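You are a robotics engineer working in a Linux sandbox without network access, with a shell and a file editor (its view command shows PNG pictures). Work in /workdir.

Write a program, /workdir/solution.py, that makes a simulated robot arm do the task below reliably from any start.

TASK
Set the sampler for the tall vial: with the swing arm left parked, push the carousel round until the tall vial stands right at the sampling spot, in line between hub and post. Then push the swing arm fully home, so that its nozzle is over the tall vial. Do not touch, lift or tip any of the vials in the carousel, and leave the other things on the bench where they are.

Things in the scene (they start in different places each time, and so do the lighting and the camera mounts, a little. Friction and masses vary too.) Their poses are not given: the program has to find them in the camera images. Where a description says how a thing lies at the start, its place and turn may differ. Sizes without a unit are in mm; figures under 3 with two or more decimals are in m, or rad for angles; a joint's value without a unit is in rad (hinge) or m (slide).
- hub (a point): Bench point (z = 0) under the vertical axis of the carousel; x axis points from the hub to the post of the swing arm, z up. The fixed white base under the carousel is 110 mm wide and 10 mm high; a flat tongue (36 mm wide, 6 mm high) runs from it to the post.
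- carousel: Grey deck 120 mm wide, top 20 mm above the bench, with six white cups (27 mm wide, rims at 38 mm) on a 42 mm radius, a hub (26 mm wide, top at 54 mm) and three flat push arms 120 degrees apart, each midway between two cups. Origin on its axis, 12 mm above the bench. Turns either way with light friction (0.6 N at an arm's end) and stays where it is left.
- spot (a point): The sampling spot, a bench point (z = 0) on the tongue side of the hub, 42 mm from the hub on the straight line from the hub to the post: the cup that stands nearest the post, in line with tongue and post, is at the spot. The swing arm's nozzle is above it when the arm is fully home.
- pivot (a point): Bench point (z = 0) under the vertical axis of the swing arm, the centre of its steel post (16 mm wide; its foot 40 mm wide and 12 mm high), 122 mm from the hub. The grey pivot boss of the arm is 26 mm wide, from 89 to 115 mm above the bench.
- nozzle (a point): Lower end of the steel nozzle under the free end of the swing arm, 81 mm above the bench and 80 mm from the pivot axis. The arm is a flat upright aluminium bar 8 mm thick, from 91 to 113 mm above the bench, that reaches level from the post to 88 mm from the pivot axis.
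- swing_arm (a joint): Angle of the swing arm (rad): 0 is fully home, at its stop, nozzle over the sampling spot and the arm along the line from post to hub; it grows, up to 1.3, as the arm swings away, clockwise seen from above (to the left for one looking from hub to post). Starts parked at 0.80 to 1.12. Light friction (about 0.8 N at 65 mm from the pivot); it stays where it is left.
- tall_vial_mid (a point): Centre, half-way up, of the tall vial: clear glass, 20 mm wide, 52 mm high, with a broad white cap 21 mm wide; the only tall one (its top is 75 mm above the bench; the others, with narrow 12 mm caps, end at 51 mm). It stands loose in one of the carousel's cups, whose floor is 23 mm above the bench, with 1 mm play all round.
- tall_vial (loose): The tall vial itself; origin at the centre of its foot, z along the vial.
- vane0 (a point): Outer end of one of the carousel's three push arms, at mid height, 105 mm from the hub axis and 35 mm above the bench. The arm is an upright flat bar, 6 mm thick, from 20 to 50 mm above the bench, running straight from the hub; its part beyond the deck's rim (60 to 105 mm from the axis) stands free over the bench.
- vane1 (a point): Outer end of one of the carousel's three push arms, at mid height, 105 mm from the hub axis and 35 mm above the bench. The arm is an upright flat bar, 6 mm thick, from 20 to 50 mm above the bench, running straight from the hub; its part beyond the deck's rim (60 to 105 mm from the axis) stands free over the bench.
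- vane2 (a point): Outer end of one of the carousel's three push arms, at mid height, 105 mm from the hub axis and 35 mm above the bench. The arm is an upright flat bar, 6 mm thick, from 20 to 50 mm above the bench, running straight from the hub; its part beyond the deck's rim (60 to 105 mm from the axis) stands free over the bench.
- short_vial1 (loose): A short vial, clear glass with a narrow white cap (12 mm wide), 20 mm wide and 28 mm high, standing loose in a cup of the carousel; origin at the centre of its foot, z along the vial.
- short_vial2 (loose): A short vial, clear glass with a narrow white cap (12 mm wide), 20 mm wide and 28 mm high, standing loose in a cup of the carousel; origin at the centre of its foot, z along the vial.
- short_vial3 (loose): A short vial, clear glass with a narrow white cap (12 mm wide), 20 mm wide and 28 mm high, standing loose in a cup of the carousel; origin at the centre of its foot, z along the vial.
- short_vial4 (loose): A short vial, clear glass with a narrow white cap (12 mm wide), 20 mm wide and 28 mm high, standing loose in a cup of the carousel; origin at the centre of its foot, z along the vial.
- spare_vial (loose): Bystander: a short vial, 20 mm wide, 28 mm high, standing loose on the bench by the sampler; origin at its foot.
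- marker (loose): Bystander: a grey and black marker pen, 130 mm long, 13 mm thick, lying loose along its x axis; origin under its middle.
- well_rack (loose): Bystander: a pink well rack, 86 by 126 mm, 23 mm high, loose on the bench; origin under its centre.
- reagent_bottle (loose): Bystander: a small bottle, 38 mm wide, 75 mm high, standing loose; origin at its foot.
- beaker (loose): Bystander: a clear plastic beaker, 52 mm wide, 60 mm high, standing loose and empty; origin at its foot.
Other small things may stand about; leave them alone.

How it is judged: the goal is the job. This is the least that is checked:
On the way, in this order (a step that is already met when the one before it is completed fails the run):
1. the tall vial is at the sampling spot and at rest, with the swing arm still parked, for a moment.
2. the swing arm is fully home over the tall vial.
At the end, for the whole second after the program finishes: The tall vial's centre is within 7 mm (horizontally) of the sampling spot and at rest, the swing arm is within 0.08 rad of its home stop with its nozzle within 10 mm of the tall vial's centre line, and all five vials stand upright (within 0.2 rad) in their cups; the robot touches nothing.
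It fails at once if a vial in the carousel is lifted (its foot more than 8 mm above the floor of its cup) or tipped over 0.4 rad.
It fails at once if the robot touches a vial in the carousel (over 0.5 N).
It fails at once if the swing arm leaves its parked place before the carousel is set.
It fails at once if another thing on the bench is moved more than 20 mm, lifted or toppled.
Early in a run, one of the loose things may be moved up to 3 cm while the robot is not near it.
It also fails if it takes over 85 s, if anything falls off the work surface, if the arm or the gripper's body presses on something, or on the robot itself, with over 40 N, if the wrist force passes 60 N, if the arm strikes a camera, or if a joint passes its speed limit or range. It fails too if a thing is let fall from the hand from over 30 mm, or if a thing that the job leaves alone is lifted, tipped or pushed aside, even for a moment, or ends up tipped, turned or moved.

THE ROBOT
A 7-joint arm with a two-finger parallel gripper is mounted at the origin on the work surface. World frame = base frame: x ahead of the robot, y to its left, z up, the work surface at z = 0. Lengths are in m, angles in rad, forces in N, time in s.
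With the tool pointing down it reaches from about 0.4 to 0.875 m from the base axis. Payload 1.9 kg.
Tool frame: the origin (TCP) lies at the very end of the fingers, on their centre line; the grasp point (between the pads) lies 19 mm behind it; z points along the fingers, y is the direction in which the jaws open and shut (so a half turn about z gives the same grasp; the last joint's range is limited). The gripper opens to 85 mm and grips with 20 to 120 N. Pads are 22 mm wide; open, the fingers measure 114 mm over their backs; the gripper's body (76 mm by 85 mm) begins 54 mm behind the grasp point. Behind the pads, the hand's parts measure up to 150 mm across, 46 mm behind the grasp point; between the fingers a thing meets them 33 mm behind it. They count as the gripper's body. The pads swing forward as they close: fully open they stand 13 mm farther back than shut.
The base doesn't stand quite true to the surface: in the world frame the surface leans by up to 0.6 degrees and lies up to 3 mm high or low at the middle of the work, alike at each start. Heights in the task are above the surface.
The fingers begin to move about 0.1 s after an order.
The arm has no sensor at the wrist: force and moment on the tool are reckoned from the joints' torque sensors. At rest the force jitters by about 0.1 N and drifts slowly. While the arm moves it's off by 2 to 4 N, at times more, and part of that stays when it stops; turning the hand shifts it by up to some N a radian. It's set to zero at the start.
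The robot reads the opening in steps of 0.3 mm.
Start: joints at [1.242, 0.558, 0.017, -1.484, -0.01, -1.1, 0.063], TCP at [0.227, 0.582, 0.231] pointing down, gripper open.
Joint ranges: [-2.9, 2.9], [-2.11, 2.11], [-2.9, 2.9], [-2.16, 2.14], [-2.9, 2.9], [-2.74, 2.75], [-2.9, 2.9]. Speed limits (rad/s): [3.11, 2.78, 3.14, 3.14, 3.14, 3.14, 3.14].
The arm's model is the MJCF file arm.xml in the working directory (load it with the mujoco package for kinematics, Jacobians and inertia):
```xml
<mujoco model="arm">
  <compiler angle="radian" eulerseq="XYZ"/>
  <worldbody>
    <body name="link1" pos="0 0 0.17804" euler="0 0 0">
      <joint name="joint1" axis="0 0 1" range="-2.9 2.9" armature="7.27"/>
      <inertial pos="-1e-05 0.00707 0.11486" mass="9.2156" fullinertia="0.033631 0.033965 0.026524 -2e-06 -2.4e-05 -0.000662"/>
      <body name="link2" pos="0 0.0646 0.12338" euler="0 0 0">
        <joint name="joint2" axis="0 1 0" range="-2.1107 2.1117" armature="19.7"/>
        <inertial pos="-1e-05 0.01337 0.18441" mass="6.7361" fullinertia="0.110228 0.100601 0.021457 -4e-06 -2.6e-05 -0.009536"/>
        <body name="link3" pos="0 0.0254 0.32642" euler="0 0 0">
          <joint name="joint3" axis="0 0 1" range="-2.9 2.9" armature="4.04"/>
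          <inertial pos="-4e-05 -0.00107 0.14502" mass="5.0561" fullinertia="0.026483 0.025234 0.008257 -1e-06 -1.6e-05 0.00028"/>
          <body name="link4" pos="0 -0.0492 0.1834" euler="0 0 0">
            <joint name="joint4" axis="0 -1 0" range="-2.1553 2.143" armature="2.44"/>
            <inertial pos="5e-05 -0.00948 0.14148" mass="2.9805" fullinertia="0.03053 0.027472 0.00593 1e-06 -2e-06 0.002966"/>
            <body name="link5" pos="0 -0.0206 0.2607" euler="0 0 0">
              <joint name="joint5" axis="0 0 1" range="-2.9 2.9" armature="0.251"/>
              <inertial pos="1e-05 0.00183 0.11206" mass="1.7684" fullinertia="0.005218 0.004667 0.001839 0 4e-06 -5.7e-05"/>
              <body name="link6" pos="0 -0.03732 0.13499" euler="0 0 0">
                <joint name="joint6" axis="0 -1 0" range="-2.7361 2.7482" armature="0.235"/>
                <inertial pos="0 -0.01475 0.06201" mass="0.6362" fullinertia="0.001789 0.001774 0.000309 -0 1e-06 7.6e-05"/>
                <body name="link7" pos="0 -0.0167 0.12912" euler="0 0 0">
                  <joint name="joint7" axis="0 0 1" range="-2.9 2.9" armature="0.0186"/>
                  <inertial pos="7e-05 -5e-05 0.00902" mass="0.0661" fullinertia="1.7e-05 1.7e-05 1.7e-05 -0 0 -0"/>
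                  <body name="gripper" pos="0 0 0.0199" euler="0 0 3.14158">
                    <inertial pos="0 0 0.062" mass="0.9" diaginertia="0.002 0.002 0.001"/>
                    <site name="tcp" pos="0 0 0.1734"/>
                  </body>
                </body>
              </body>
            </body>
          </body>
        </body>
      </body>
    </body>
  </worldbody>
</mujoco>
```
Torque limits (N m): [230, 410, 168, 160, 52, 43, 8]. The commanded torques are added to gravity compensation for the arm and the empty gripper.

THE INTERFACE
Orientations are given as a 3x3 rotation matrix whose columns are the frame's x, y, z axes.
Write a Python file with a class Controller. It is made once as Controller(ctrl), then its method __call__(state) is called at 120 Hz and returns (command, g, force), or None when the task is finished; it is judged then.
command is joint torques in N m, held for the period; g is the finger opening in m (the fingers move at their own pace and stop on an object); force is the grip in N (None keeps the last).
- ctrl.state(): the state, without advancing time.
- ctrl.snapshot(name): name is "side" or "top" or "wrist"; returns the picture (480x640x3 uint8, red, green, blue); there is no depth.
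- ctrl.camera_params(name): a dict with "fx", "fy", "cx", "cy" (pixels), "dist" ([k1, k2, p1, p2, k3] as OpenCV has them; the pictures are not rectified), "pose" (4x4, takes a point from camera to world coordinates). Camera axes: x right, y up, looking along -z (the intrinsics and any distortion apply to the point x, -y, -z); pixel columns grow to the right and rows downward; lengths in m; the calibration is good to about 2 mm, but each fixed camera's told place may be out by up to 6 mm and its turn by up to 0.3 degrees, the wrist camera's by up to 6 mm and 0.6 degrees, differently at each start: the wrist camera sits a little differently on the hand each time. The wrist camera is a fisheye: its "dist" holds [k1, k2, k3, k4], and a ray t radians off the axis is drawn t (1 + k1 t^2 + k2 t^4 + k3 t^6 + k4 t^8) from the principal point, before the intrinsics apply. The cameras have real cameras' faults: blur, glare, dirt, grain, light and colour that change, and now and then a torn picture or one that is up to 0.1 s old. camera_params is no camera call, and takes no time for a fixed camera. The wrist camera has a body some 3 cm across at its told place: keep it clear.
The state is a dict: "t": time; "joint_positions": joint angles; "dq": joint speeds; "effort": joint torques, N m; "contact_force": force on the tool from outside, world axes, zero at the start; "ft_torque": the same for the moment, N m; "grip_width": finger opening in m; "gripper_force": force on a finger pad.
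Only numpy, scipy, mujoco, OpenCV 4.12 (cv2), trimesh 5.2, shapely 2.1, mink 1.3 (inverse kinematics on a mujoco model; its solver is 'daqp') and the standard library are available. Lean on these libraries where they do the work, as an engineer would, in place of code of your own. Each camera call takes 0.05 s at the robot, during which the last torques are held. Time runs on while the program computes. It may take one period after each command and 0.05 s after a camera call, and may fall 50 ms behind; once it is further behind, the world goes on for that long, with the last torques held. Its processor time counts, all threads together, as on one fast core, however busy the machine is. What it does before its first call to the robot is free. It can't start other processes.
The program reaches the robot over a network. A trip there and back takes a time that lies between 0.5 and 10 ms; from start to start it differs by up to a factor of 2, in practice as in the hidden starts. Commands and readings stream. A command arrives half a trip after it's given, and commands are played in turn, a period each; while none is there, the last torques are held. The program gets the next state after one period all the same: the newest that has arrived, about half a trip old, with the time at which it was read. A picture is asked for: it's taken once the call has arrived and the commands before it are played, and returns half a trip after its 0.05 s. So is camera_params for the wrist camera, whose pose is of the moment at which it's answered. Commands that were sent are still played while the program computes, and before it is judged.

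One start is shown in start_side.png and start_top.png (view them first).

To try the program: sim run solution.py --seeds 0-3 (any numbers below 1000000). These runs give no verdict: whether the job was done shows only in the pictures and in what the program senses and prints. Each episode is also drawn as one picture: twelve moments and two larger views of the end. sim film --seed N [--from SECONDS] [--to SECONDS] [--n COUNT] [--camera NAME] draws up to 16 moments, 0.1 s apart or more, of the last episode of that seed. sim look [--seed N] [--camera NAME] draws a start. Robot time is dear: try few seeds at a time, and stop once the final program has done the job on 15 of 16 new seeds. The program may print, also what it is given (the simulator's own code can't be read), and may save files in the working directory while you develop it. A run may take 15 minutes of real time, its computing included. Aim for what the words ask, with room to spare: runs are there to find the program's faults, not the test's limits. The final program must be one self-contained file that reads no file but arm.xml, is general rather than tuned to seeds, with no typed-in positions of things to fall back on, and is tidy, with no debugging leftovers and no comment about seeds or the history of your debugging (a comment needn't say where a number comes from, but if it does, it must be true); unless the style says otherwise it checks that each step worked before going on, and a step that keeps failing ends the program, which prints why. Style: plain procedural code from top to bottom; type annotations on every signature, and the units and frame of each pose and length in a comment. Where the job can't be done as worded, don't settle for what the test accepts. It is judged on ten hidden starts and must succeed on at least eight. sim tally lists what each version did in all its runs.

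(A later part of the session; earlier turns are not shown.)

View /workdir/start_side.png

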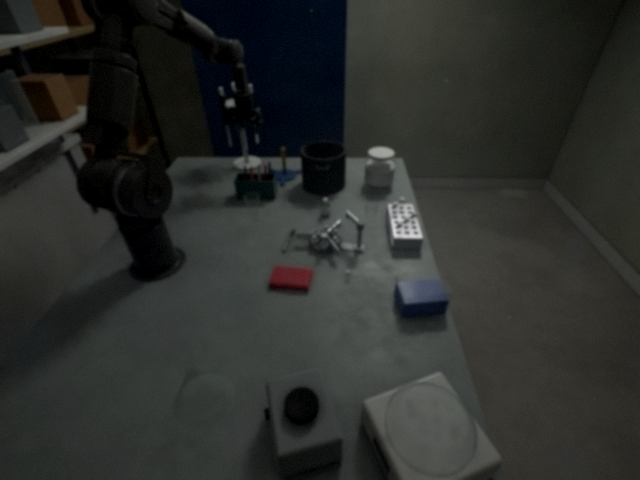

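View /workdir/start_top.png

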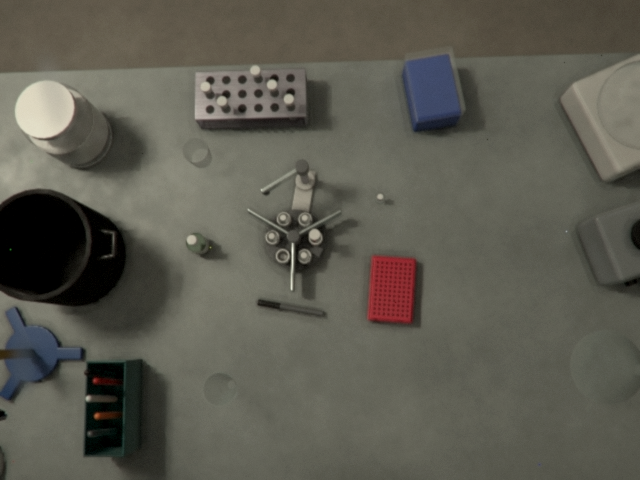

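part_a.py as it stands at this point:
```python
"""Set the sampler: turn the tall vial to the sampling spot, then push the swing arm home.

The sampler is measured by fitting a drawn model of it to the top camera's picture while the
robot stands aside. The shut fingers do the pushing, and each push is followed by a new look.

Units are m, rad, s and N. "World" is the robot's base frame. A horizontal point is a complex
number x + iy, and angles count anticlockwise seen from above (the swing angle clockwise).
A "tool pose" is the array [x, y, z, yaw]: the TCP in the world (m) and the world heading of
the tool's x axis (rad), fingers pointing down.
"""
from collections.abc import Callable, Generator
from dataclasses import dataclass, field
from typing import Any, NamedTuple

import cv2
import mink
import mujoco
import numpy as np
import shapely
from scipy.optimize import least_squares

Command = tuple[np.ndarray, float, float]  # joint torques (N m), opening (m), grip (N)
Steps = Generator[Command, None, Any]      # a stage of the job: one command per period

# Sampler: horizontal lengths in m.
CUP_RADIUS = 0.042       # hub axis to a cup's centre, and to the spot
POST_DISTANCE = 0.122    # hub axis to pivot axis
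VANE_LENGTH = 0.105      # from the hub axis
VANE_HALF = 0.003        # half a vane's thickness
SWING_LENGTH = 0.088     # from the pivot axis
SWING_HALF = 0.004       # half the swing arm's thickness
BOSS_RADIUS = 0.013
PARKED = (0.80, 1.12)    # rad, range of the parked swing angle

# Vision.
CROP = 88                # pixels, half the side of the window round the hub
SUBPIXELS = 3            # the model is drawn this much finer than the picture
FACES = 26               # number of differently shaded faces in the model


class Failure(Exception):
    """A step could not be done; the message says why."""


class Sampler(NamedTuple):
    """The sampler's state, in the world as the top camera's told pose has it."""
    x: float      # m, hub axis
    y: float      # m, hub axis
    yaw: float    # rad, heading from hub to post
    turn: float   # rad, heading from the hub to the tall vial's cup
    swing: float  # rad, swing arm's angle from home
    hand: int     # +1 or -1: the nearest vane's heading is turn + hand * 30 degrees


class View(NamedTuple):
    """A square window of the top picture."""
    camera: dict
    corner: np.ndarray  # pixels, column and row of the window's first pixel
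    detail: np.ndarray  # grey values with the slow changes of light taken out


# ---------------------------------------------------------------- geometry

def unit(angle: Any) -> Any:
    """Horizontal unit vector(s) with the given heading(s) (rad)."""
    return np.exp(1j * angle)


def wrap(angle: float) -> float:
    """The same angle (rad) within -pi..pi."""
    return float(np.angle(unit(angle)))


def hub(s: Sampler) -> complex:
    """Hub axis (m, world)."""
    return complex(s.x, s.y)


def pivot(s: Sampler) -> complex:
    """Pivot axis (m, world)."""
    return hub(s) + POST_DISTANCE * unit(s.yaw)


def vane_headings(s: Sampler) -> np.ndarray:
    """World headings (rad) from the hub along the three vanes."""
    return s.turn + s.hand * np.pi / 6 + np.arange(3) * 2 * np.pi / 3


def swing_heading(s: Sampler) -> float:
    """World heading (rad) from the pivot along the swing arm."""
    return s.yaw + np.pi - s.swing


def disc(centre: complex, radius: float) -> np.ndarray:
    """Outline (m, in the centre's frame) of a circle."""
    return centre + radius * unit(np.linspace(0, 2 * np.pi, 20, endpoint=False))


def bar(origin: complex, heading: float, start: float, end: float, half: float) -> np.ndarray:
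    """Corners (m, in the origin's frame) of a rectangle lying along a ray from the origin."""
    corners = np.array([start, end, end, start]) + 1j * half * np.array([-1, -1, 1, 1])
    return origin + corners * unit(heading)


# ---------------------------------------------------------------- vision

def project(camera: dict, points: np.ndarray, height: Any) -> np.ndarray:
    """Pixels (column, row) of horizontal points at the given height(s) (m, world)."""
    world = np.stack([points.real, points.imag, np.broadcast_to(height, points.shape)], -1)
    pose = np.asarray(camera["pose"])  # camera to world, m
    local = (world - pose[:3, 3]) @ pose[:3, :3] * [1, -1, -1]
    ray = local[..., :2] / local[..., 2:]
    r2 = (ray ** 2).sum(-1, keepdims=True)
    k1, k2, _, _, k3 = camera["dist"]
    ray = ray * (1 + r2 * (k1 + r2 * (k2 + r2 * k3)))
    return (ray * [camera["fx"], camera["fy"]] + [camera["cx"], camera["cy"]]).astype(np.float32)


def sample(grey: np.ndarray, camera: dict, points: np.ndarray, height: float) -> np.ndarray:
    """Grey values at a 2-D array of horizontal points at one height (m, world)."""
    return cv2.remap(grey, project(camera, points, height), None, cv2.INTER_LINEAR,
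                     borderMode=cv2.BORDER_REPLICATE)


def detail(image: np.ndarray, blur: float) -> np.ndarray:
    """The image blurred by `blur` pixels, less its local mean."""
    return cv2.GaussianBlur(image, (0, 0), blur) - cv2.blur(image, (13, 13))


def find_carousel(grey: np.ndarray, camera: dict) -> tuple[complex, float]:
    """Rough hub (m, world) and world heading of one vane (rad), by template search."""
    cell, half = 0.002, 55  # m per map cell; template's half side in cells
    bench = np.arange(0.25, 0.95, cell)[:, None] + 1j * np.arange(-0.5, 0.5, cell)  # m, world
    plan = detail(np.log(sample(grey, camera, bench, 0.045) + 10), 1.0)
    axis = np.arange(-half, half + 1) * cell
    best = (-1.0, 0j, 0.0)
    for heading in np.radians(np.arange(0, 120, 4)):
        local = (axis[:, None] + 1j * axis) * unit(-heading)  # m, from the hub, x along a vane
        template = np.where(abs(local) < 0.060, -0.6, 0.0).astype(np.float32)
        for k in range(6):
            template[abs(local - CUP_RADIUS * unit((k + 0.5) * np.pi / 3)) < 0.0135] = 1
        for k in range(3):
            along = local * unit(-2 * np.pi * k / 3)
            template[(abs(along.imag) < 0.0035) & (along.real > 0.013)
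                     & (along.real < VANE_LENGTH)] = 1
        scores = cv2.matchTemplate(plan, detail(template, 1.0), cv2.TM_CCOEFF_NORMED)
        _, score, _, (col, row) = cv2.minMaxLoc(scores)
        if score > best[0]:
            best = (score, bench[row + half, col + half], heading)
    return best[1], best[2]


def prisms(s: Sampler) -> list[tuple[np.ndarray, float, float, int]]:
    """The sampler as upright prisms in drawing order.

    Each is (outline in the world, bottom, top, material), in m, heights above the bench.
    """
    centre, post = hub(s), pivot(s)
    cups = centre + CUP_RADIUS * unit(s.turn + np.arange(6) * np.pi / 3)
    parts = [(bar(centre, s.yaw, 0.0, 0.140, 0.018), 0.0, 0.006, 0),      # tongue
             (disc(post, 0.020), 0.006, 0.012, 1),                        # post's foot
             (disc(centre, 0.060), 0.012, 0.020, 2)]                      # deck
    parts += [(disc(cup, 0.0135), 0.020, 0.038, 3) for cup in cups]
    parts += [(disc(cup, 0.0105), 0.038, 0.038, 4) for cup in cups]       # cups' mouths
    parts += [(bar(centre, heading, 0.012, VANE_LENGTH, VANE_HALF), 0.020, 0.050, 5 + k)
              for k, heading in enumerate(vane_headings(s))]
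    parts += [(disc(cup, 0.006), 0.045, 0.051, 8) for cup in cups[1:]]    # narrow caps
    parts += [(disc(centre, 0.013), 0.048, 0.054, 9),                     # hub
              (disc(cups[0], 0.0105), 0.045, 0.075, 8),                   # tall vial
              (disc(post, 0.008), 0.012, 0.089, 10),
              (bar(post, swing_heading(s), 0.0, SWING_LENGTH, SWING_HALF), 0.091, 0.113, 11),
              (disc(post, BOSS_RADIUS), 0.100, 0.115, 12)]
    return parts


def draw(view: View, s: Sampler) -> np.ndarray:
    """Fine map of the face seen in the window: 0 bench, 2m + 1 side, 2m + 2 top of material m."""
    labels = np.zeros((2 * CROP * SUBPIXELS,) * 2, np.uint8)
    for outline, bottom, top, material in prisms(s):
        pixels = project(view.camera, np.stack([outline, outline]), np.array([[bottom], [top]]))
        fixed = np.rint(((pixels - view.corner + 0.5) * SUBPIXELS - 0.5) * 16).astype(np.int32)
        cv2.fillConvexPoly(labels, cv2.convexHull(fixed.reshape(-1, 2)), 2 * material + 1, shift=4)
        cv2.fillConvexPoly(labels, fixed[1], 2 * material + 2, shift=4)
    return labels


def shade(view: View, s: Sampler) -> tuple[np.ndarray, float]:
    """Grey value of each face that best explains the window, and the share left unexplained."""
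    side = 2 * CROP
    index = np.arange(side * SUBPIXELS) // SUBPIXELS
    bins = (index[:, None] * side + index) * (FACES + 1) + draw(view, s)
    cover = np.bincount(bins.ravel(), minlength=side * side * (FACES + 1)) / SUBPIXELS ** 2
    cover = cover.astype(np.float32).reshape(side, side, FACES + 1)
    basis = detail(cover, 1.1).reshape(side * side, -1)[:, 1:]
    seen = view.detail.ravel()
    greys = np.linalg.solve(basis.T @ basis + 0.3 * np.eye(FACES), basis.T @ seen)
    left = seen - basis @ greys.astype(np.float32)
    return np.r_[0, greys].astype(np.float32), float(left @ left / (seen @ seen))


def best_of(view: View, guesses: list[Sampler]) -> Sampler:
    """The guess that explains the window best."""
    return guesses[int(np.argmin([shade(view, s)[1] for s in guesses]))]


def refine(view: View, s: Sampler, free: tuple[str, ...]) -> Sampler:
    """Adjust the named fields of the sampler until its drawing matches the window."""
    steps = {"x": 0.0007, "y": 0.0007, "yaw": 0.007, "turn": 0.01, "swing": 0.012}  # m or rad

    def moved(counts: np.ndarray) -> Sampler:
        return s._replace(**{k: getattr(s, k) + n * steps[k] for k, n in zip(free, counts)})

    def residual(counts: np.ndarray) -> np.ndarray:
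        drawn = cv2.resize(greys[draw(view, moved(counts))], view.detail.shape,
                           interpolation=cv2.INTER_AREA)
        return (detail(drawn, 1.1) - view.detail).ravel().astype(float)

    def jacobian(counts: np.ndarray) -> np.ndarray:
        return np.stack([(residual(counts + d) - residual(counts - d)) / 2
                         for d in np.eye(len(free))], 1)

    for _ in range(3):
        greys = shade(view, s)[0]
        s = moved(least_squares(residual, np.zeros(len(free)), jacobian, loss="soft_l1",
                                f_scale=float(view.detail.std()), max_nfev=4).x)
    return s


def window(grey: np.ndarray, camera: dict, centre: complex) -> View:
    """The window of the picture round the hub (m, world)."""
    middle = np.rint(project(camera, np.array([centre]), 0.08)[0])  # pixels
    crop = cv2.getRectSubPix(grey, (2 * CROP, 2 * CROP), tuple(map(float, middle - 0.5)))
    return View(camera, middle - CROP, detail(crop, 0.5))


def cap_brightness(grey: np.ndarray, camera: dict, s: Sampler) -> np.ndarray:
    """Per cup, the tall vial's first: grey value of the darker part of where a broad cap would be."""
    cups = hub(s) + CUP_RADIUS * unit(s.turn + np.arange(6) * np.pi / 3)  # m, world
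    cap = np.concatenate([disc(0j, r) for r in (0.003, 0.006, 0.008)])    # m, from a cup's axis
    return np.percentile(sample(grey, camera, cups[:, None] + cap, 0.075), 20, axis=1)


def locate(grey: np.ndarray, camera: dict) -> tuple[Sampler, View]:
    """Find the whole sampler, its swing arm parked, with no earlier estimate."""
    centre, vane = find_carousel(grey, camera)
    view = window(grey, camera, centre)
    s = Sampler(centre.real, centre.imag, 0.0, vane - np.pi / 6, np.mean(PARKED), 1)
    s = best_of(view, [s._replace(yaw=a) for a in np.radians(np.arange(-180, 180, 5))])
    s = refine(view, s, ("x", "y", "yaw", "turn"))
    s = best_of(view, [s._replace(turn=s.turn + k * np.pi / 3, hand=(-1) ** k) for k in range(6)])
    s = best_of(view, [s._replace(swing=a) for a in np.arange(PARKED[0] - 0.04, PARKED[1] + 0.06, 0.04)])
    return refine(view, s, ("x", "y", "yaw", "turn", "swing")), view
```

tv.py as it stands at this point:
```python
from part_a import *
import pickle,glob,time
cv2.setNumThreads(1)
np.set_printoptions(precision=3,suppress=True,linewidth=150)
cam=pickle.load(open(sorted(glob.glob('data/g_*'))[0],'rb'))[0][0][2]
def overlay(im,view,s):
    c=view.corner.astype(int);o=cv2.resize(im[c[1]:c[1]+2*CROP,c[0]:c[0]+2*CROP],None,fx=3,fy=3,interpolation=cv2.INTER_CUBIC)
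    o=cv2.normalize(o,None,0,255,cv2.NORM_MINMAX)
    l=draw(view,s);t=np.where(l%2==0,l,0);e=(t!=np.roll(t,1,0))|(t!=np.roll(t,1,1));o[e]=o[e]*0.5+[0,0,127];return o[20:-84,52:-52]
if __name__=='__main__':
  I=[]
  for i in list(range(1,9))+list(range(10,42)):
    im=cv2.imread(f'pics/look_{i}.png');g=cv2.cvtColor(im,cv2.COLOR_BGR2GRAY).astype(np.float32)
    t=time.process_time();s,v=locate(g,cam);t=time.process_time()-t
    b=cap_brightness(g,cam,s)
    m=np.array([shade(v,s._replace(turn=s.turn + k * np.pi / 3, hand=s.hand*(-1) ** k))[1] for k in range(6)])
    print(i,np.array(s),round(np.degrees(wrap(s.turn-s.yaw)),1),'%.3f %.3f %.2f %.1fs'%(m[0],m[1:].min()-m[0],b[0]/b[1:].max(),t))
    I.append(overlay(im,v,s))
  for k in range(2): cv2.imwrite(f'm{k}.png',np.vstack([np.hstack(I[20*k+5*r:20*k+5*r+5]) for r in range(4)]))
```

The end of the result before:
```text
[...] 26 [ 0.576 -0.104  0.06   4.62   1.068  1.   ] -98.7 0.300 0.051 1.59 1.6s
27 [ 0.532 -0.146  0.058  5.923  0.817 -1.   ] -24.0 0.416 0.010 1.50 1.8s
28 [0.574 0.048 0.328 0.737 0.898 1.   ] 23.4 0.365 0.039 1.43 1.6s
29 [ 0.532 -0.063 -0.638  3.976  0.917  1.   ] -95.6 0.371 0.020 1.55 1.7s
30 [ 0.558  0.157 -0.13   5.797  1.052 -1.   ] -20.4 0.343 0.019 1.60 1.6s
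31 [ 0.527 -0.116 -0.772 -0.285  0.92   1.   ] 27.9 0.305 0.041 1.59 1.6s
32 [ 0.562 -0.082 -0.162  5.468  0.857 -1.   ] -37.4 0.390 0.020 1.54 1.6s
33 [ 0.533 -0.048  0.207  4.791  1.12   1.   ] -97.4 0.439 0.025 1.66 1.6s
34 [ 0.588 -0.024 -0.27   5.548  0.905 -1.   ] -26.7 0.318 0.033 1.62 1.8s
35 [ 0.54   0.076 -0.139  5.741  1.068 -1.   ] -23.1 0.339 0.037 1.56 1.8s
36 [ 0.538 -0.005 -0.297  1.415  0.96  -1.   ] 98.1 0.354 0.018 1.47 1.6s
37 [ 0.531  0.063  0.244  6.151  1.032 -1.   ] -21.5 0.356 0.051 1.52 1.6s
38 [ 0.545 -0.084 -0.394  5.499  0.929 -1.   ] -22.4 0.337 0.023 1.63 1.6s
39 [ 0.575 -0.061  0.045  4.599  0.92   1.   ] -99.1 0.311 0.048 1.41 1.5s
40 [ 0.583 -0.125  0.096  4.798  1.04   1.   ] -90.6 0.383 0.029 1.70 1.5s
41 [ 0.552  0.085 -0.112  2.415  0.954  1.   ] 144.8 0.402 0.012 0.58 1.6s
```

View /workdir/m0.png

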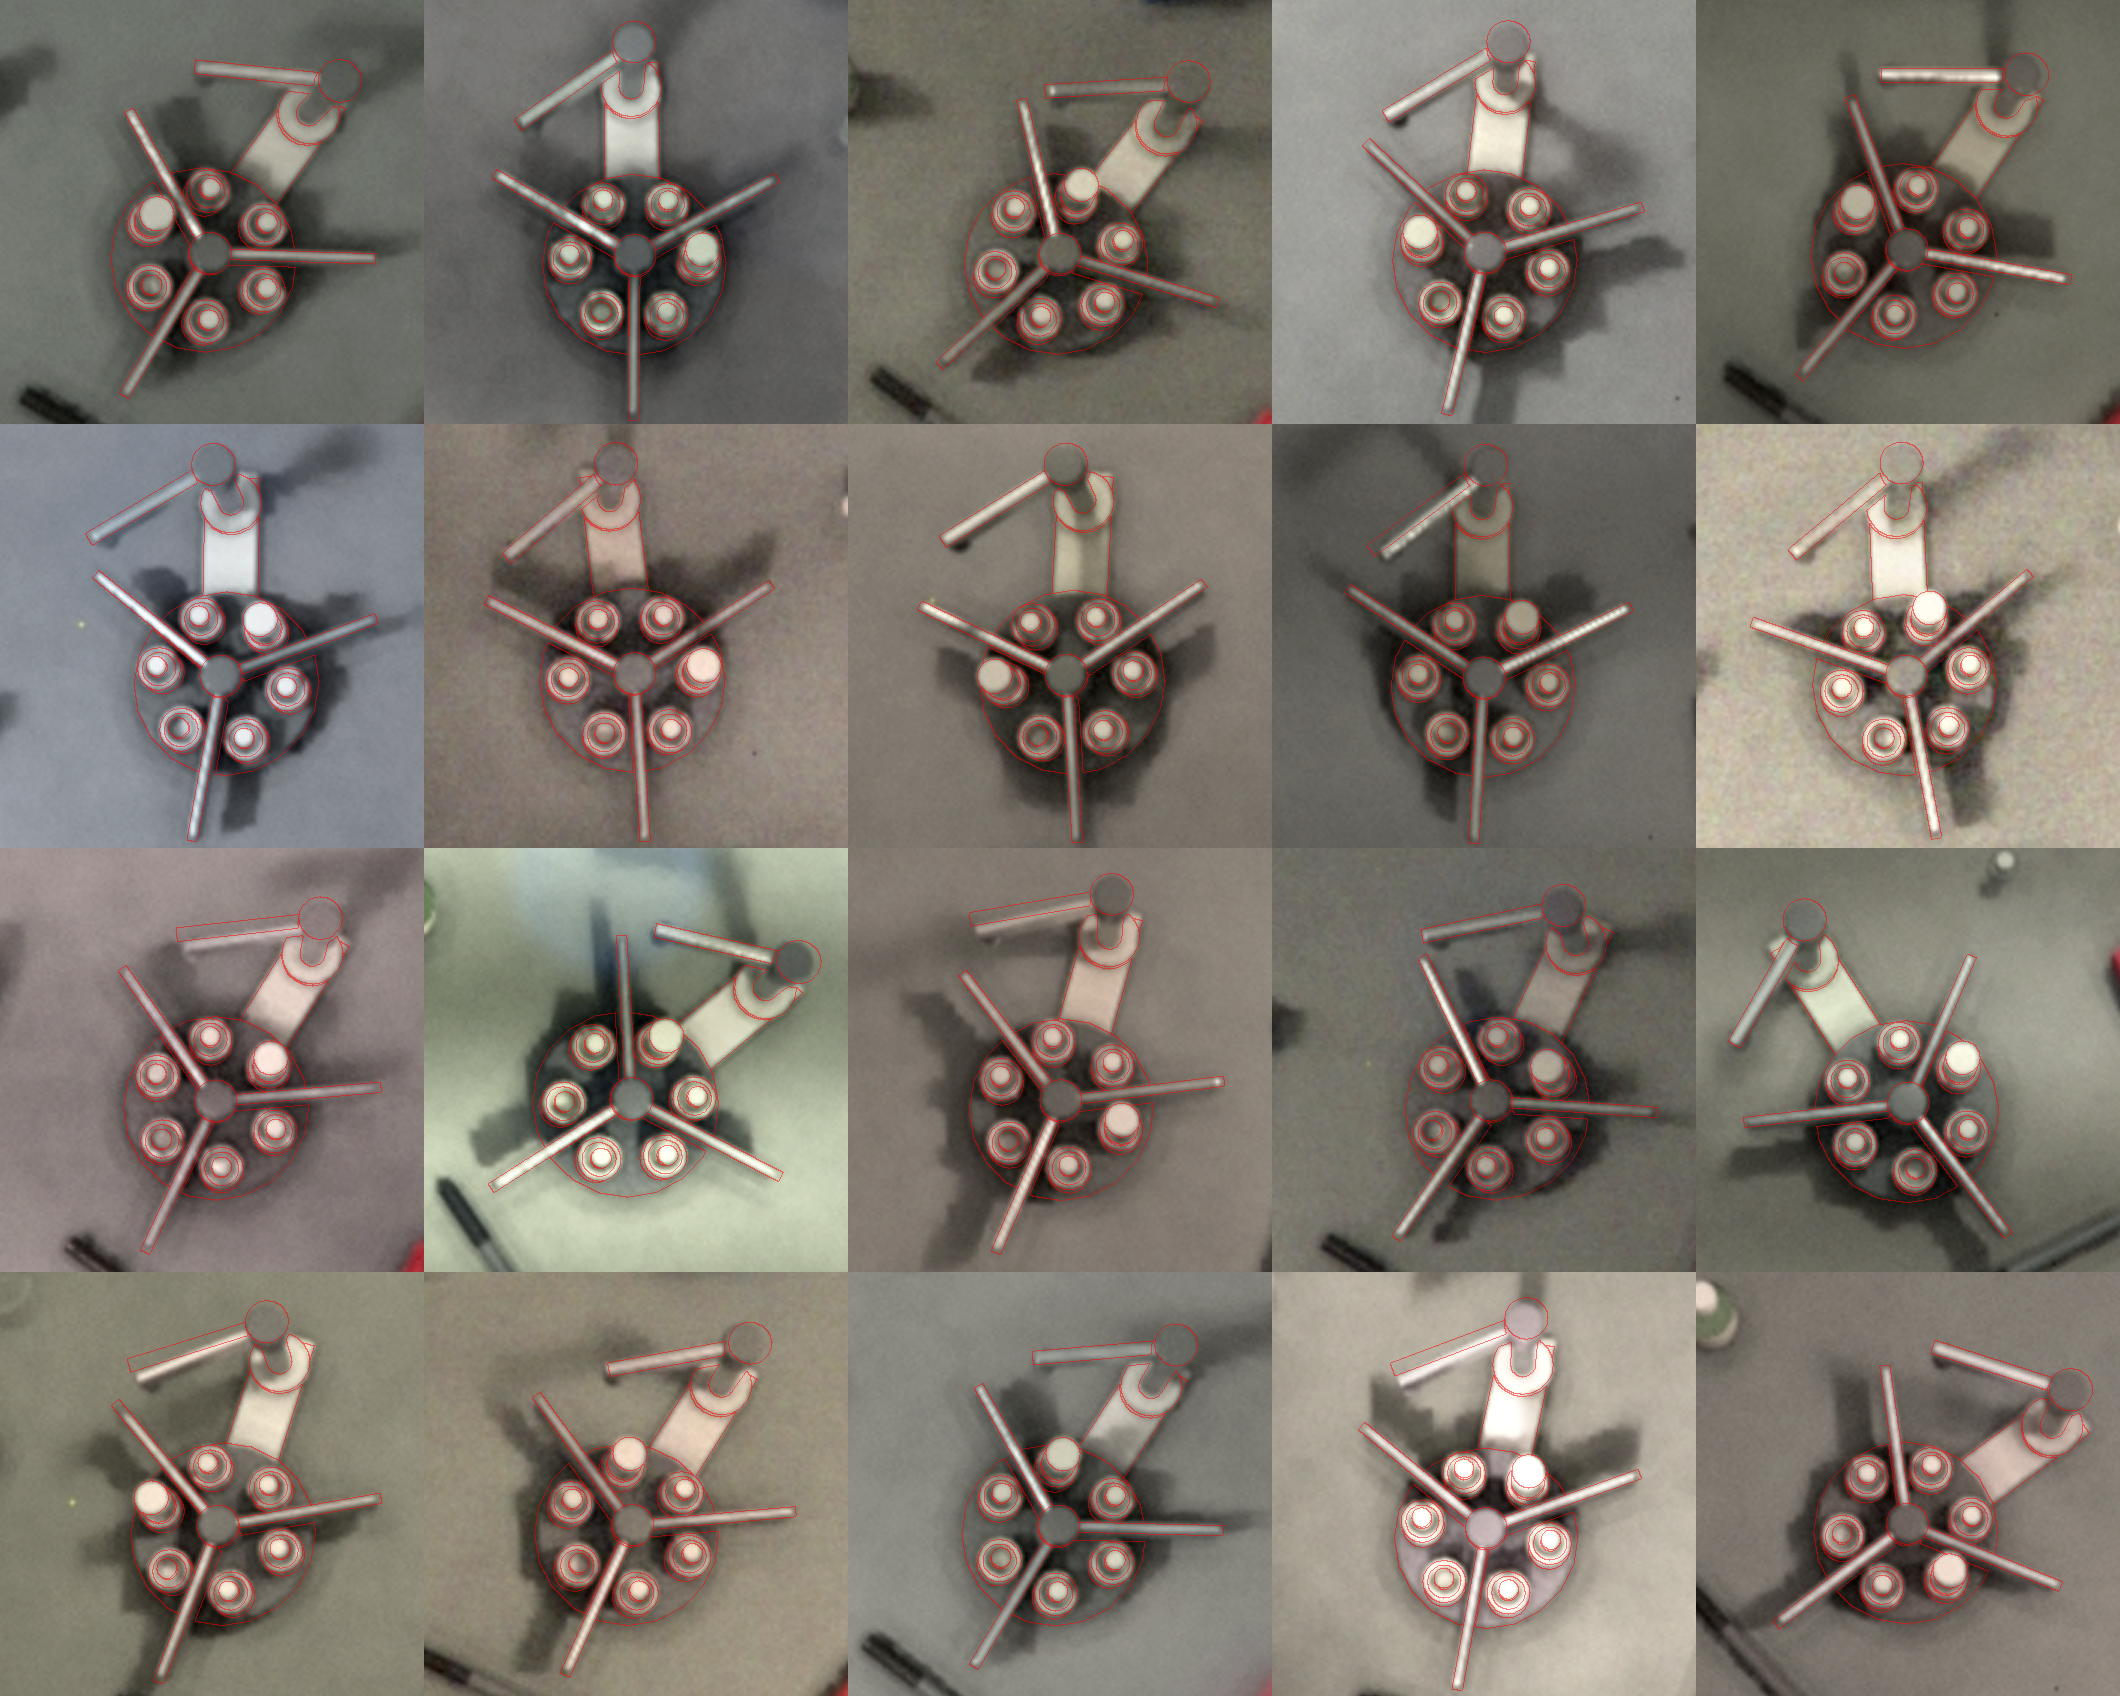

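```bash
cd /workdir; python - <<'E'
s=open('part_a.py').read()
s=s.replace('''turn + hand * 30 degrees
''','''turn + hand * 30 degrees
    empty: int    # 1..5: the empty cup, counted anticlockwise from the tall vial's
''')
s=s.replace("FACES = 26               # number of differently shaded faces in the model","FACES = 28               # differently shaded faces: a side and a top for each material\nBARS = np.array([5, 6, 7, 11])  # materials of the vanes and the swing arm")
s=s.replace('''    parts += [(disc(cup, 0.006), 0.045, 0.051, 8) for cup in cups[1:]]    # narrow caps
''','''    parts += [(disc(cups[k], 0.006), 0.045, 0.051, 8)                     # narrow caps
              for k in range(1, 6) if k != s.empty]
''')
s=s.replace('''              (disc(post, 0.008), 0.012, 0.089, 10),
''','''              (disc(post, 0.008), 0.012, 0.089, 10),
              (disc(nozzle(s), 0.006), 0.085, 0.091, 13),                 # nozzle's holder
''')
s=s.replace('''def disc(''','''def nozzle(s: Sampler) -> complex:
    """Nozzle's axis (m, world)."""
    return pivot(s) + (POST_DISTANCE - CUP_RADIUS) * unit(swing_heading(s))


def disc(''')
s=s.replace('''    left = seen''','''    # Lit from above, a bar's side is no brighter than its top; this keeps the two apart.
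    greys[2 * BARS] = np.minimum(greys[2 * BARS], greys[2 * BARS + 1])
    left = seen''')
s=s.replace("np.mean(PARKED), 1)","np.mean(PARKED), 1, 0)")
s=s.replace("s._replace(turn=s.turn + k * np.pi / 3, hand=(-1) ** k) for k in range(6)])","s._replace(turn=s.turn + k * np.pi / 3, hand=(-1) ** k, empty=e)\n                       for k in range(6) for e in range(1, 6)])")
open('part_a.py','w').write(s)
t=open('tv.py').read()
t=t.replace("shade(v,s._replace(turn=s.turn + k * np.pi / 3, hand=s.hand*(-1) ** k))[1] for k","min(shade(v,s._replace(turn=s.turn + k * np.pi / 3, hand=s.hand*(-1) ** k,empty=e))[1] for e in range(1,6)) for k")
open('tv.py','w').write(t)
E
OMP_NUM_THREADS=1 OPENBLAS_NUM_THREADS=1 python tv.py
```

View /workdir/m1.png

```text
1 [ 0.521 -0.126 -0.645  1.01   1.037 -1.     1.   ] 94.8 0.275 0.066 1.56 2.0s
2 [0.594 0.007 0.004 4.69  0.938 1.    4.   ] -91.5 0.287 0.051 1.38 1.9s
3 [ 0.602 -0.061 -0.673 -0.306  0.84   1.     2.   ] 21.1 0.331 0.053 1.60 1.8s
4 [ 0.563  0.019 -0.122  1.33   0.909 -1.     1.   ] 83.2 0.368 0.034 1.53 2.0s
5 [ 0.511 -0.045 -0.616  0.86   0.96  -1.     1.   ] 84.5 0.325 0.040 1.60 1.9s
6 [ 0.543  0.161 -0.009  5.593  1.017 -1.     3.   ] -39.0 0.316 0.052 1.50 2.0s
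7 [ 0.52  -0.026  0.106  4.76   0.961  1.     4.   ] -93.3 0.297 0.053 1.56 2.1s
8 [ 0.528  0.164 -0.045  1.643  0.971 -1.     1.   ] 96.7 0.274 0.053 1.60 1.9s
10 [ 0.571  0.003 -0.066  5.685  0.84  -1.     3.   ] -30.5 0.346 0.039 1.37 1.9s
11 [ 0.586 -0.013  0.029  5.93   0.901 -1.     3.   ] -21.9 0.403 0.031 1.31 2.0s
12 [ 0.54   0.033 -0.558  5.317  0.8   -1.     3.   ] -23.4 0.360 0.039 1.51 1.9s
13 [ 0.492 -0.117 -0.896 -0.492  0.909  1.     2.   ] 23.2 0.452 0.024 1.07 2.0s
14 [ 0.58   0.042 -0.274  4.307  1.029  1.     4.   ] -97.5 0.312 0.043 1.57 2.0s
15 [ 0.552  0.172 -0.426  5.161  0.948 -1.     3.   ] -39.9 0.320 0.041 1.56 1.9s
16 [ 0.573 -0.011  0.552  5.346  1.04   1.     4.   ] -85.3 0.400 0.040 1.53 1.9s
17 [ 0.561  0.158 -0.308  1.215  0.852 -1.     1.   ] 87.2 0.352 0.051 1.53 1.9s
18 [ 0.589 -0.12  -0.582  0.081  0.81   1.     2.   ] 38.0 0.407 0.052 1.56 2.0s
19 [ 0.584 -0.09  -0.592 -0.032  0.905  1.     2.   ] 32.1 0.304 0.066 1.47 1.9s
20 [ 0.609  0.028 -0.312  5.577  0.908 -1.     3.   ] -22.5 0.446 0.040 1.16 2.0s
21 [ 0.575 -0.008 -0.941  3.793  0.948  1.     4.   ] -88.8 0.334 0.045 1.50 1.9s
22 [ 0.56  -0.1   -0.424  5.268  0.96  -1.     3.   ] -33.9 0.525 0.031 1.37 1.7s
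23 [ 0.569 -0.014 -0.114  4.463  1.05   1.     4.   ] -97.8 0.383 0.039 1.55 2.0s
24 [ 0.569 -0.06   0.035  4.868  1.029  1.     4.   ] -83.1 0.266 0.055 1.46 1.9s
25 [ 0.542 -0.039 -0.61  -0.172  1.018  1.     2.   ] 25.1 0.340 0.019 1.63 2.0s
26 [ 0.576 -0.104  0.06   4.62   1.071  1.     4.   ] -98.7 0.274 0.075 1.60 2.0s
27 [ 0.532 -0.146  0.179  5.922  0.8   -1.     3.   ] -30.9 0.469 0.032 1.52 1.9s
28 [0.574 0.048 0.33  0.738 0.88  1.    2.   ] 23.4 0.358 0.062 1.43 1.7s
29 [ 0.532 -0.063 -0.637  3.975  0.919  1.     4.   ] -95.7 0.342 0.039 1.55 2.2s
30 [ 0.558  0.157 -0.13   5.797  1.051 -1.     3.   ] -20.4 0.325 0.026 1.60 2.1s
31 [ 0.527 -0.116 -0.771 -0.285  0.92   1.     2.   ] 27.8 0.273 0.055 1.60 1.9s
32 [ 0.562 -0.082 -0.163  5.468  0.86  -1.     3.   ] -37.4 0.373 0.039 1.54 2.0s
33 [ 0.533 -0.048  0.207  4.791  1.04   1.     4.   ] -97.4 0.431 0.047 1.66 1.8s
34 [ 0.588 -0.024 -0.27   5.547  0.908 -1.     3.   ] -26.7 0.298 0.041 1.62 1.9s
35 [ 0.54   0.076 -0.147  5.742  1.08  -1.     3.   ] -22.6 0.337 0.038 1.55 1.9s
36 [ 0.538 -0.005 -0.297  1.415  0.961 -1.     1.   ] 98.1 0.335 0.038 1.47 2.0s
37 [ 0.531  0.063  0.244  6.151  1.033 -1.     3.   ] -21.5 0.353 0.056 1.53 2.1s
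38 [ 0.545 -0.084 -0.394  5.499  0.929 -1.     3.   ] -22.3 0.311 0.047 1.63 2.2s
39 [ 0.575 -0.061  0.043  4.599  0.92   1.     4.   ] -99.0 0.290 0.060 1.40 2.1s
40 [ 0.583 -0.125  0.096  4.798  1.04   1.     4.   ] -90.6 0.360 0.057 1.70 2.0s
41 [ 0.552  0.085 -0.112  5.555  0.953 -1.     3.   ] -35.3 0.405 0.004 1.30 2.2s
```

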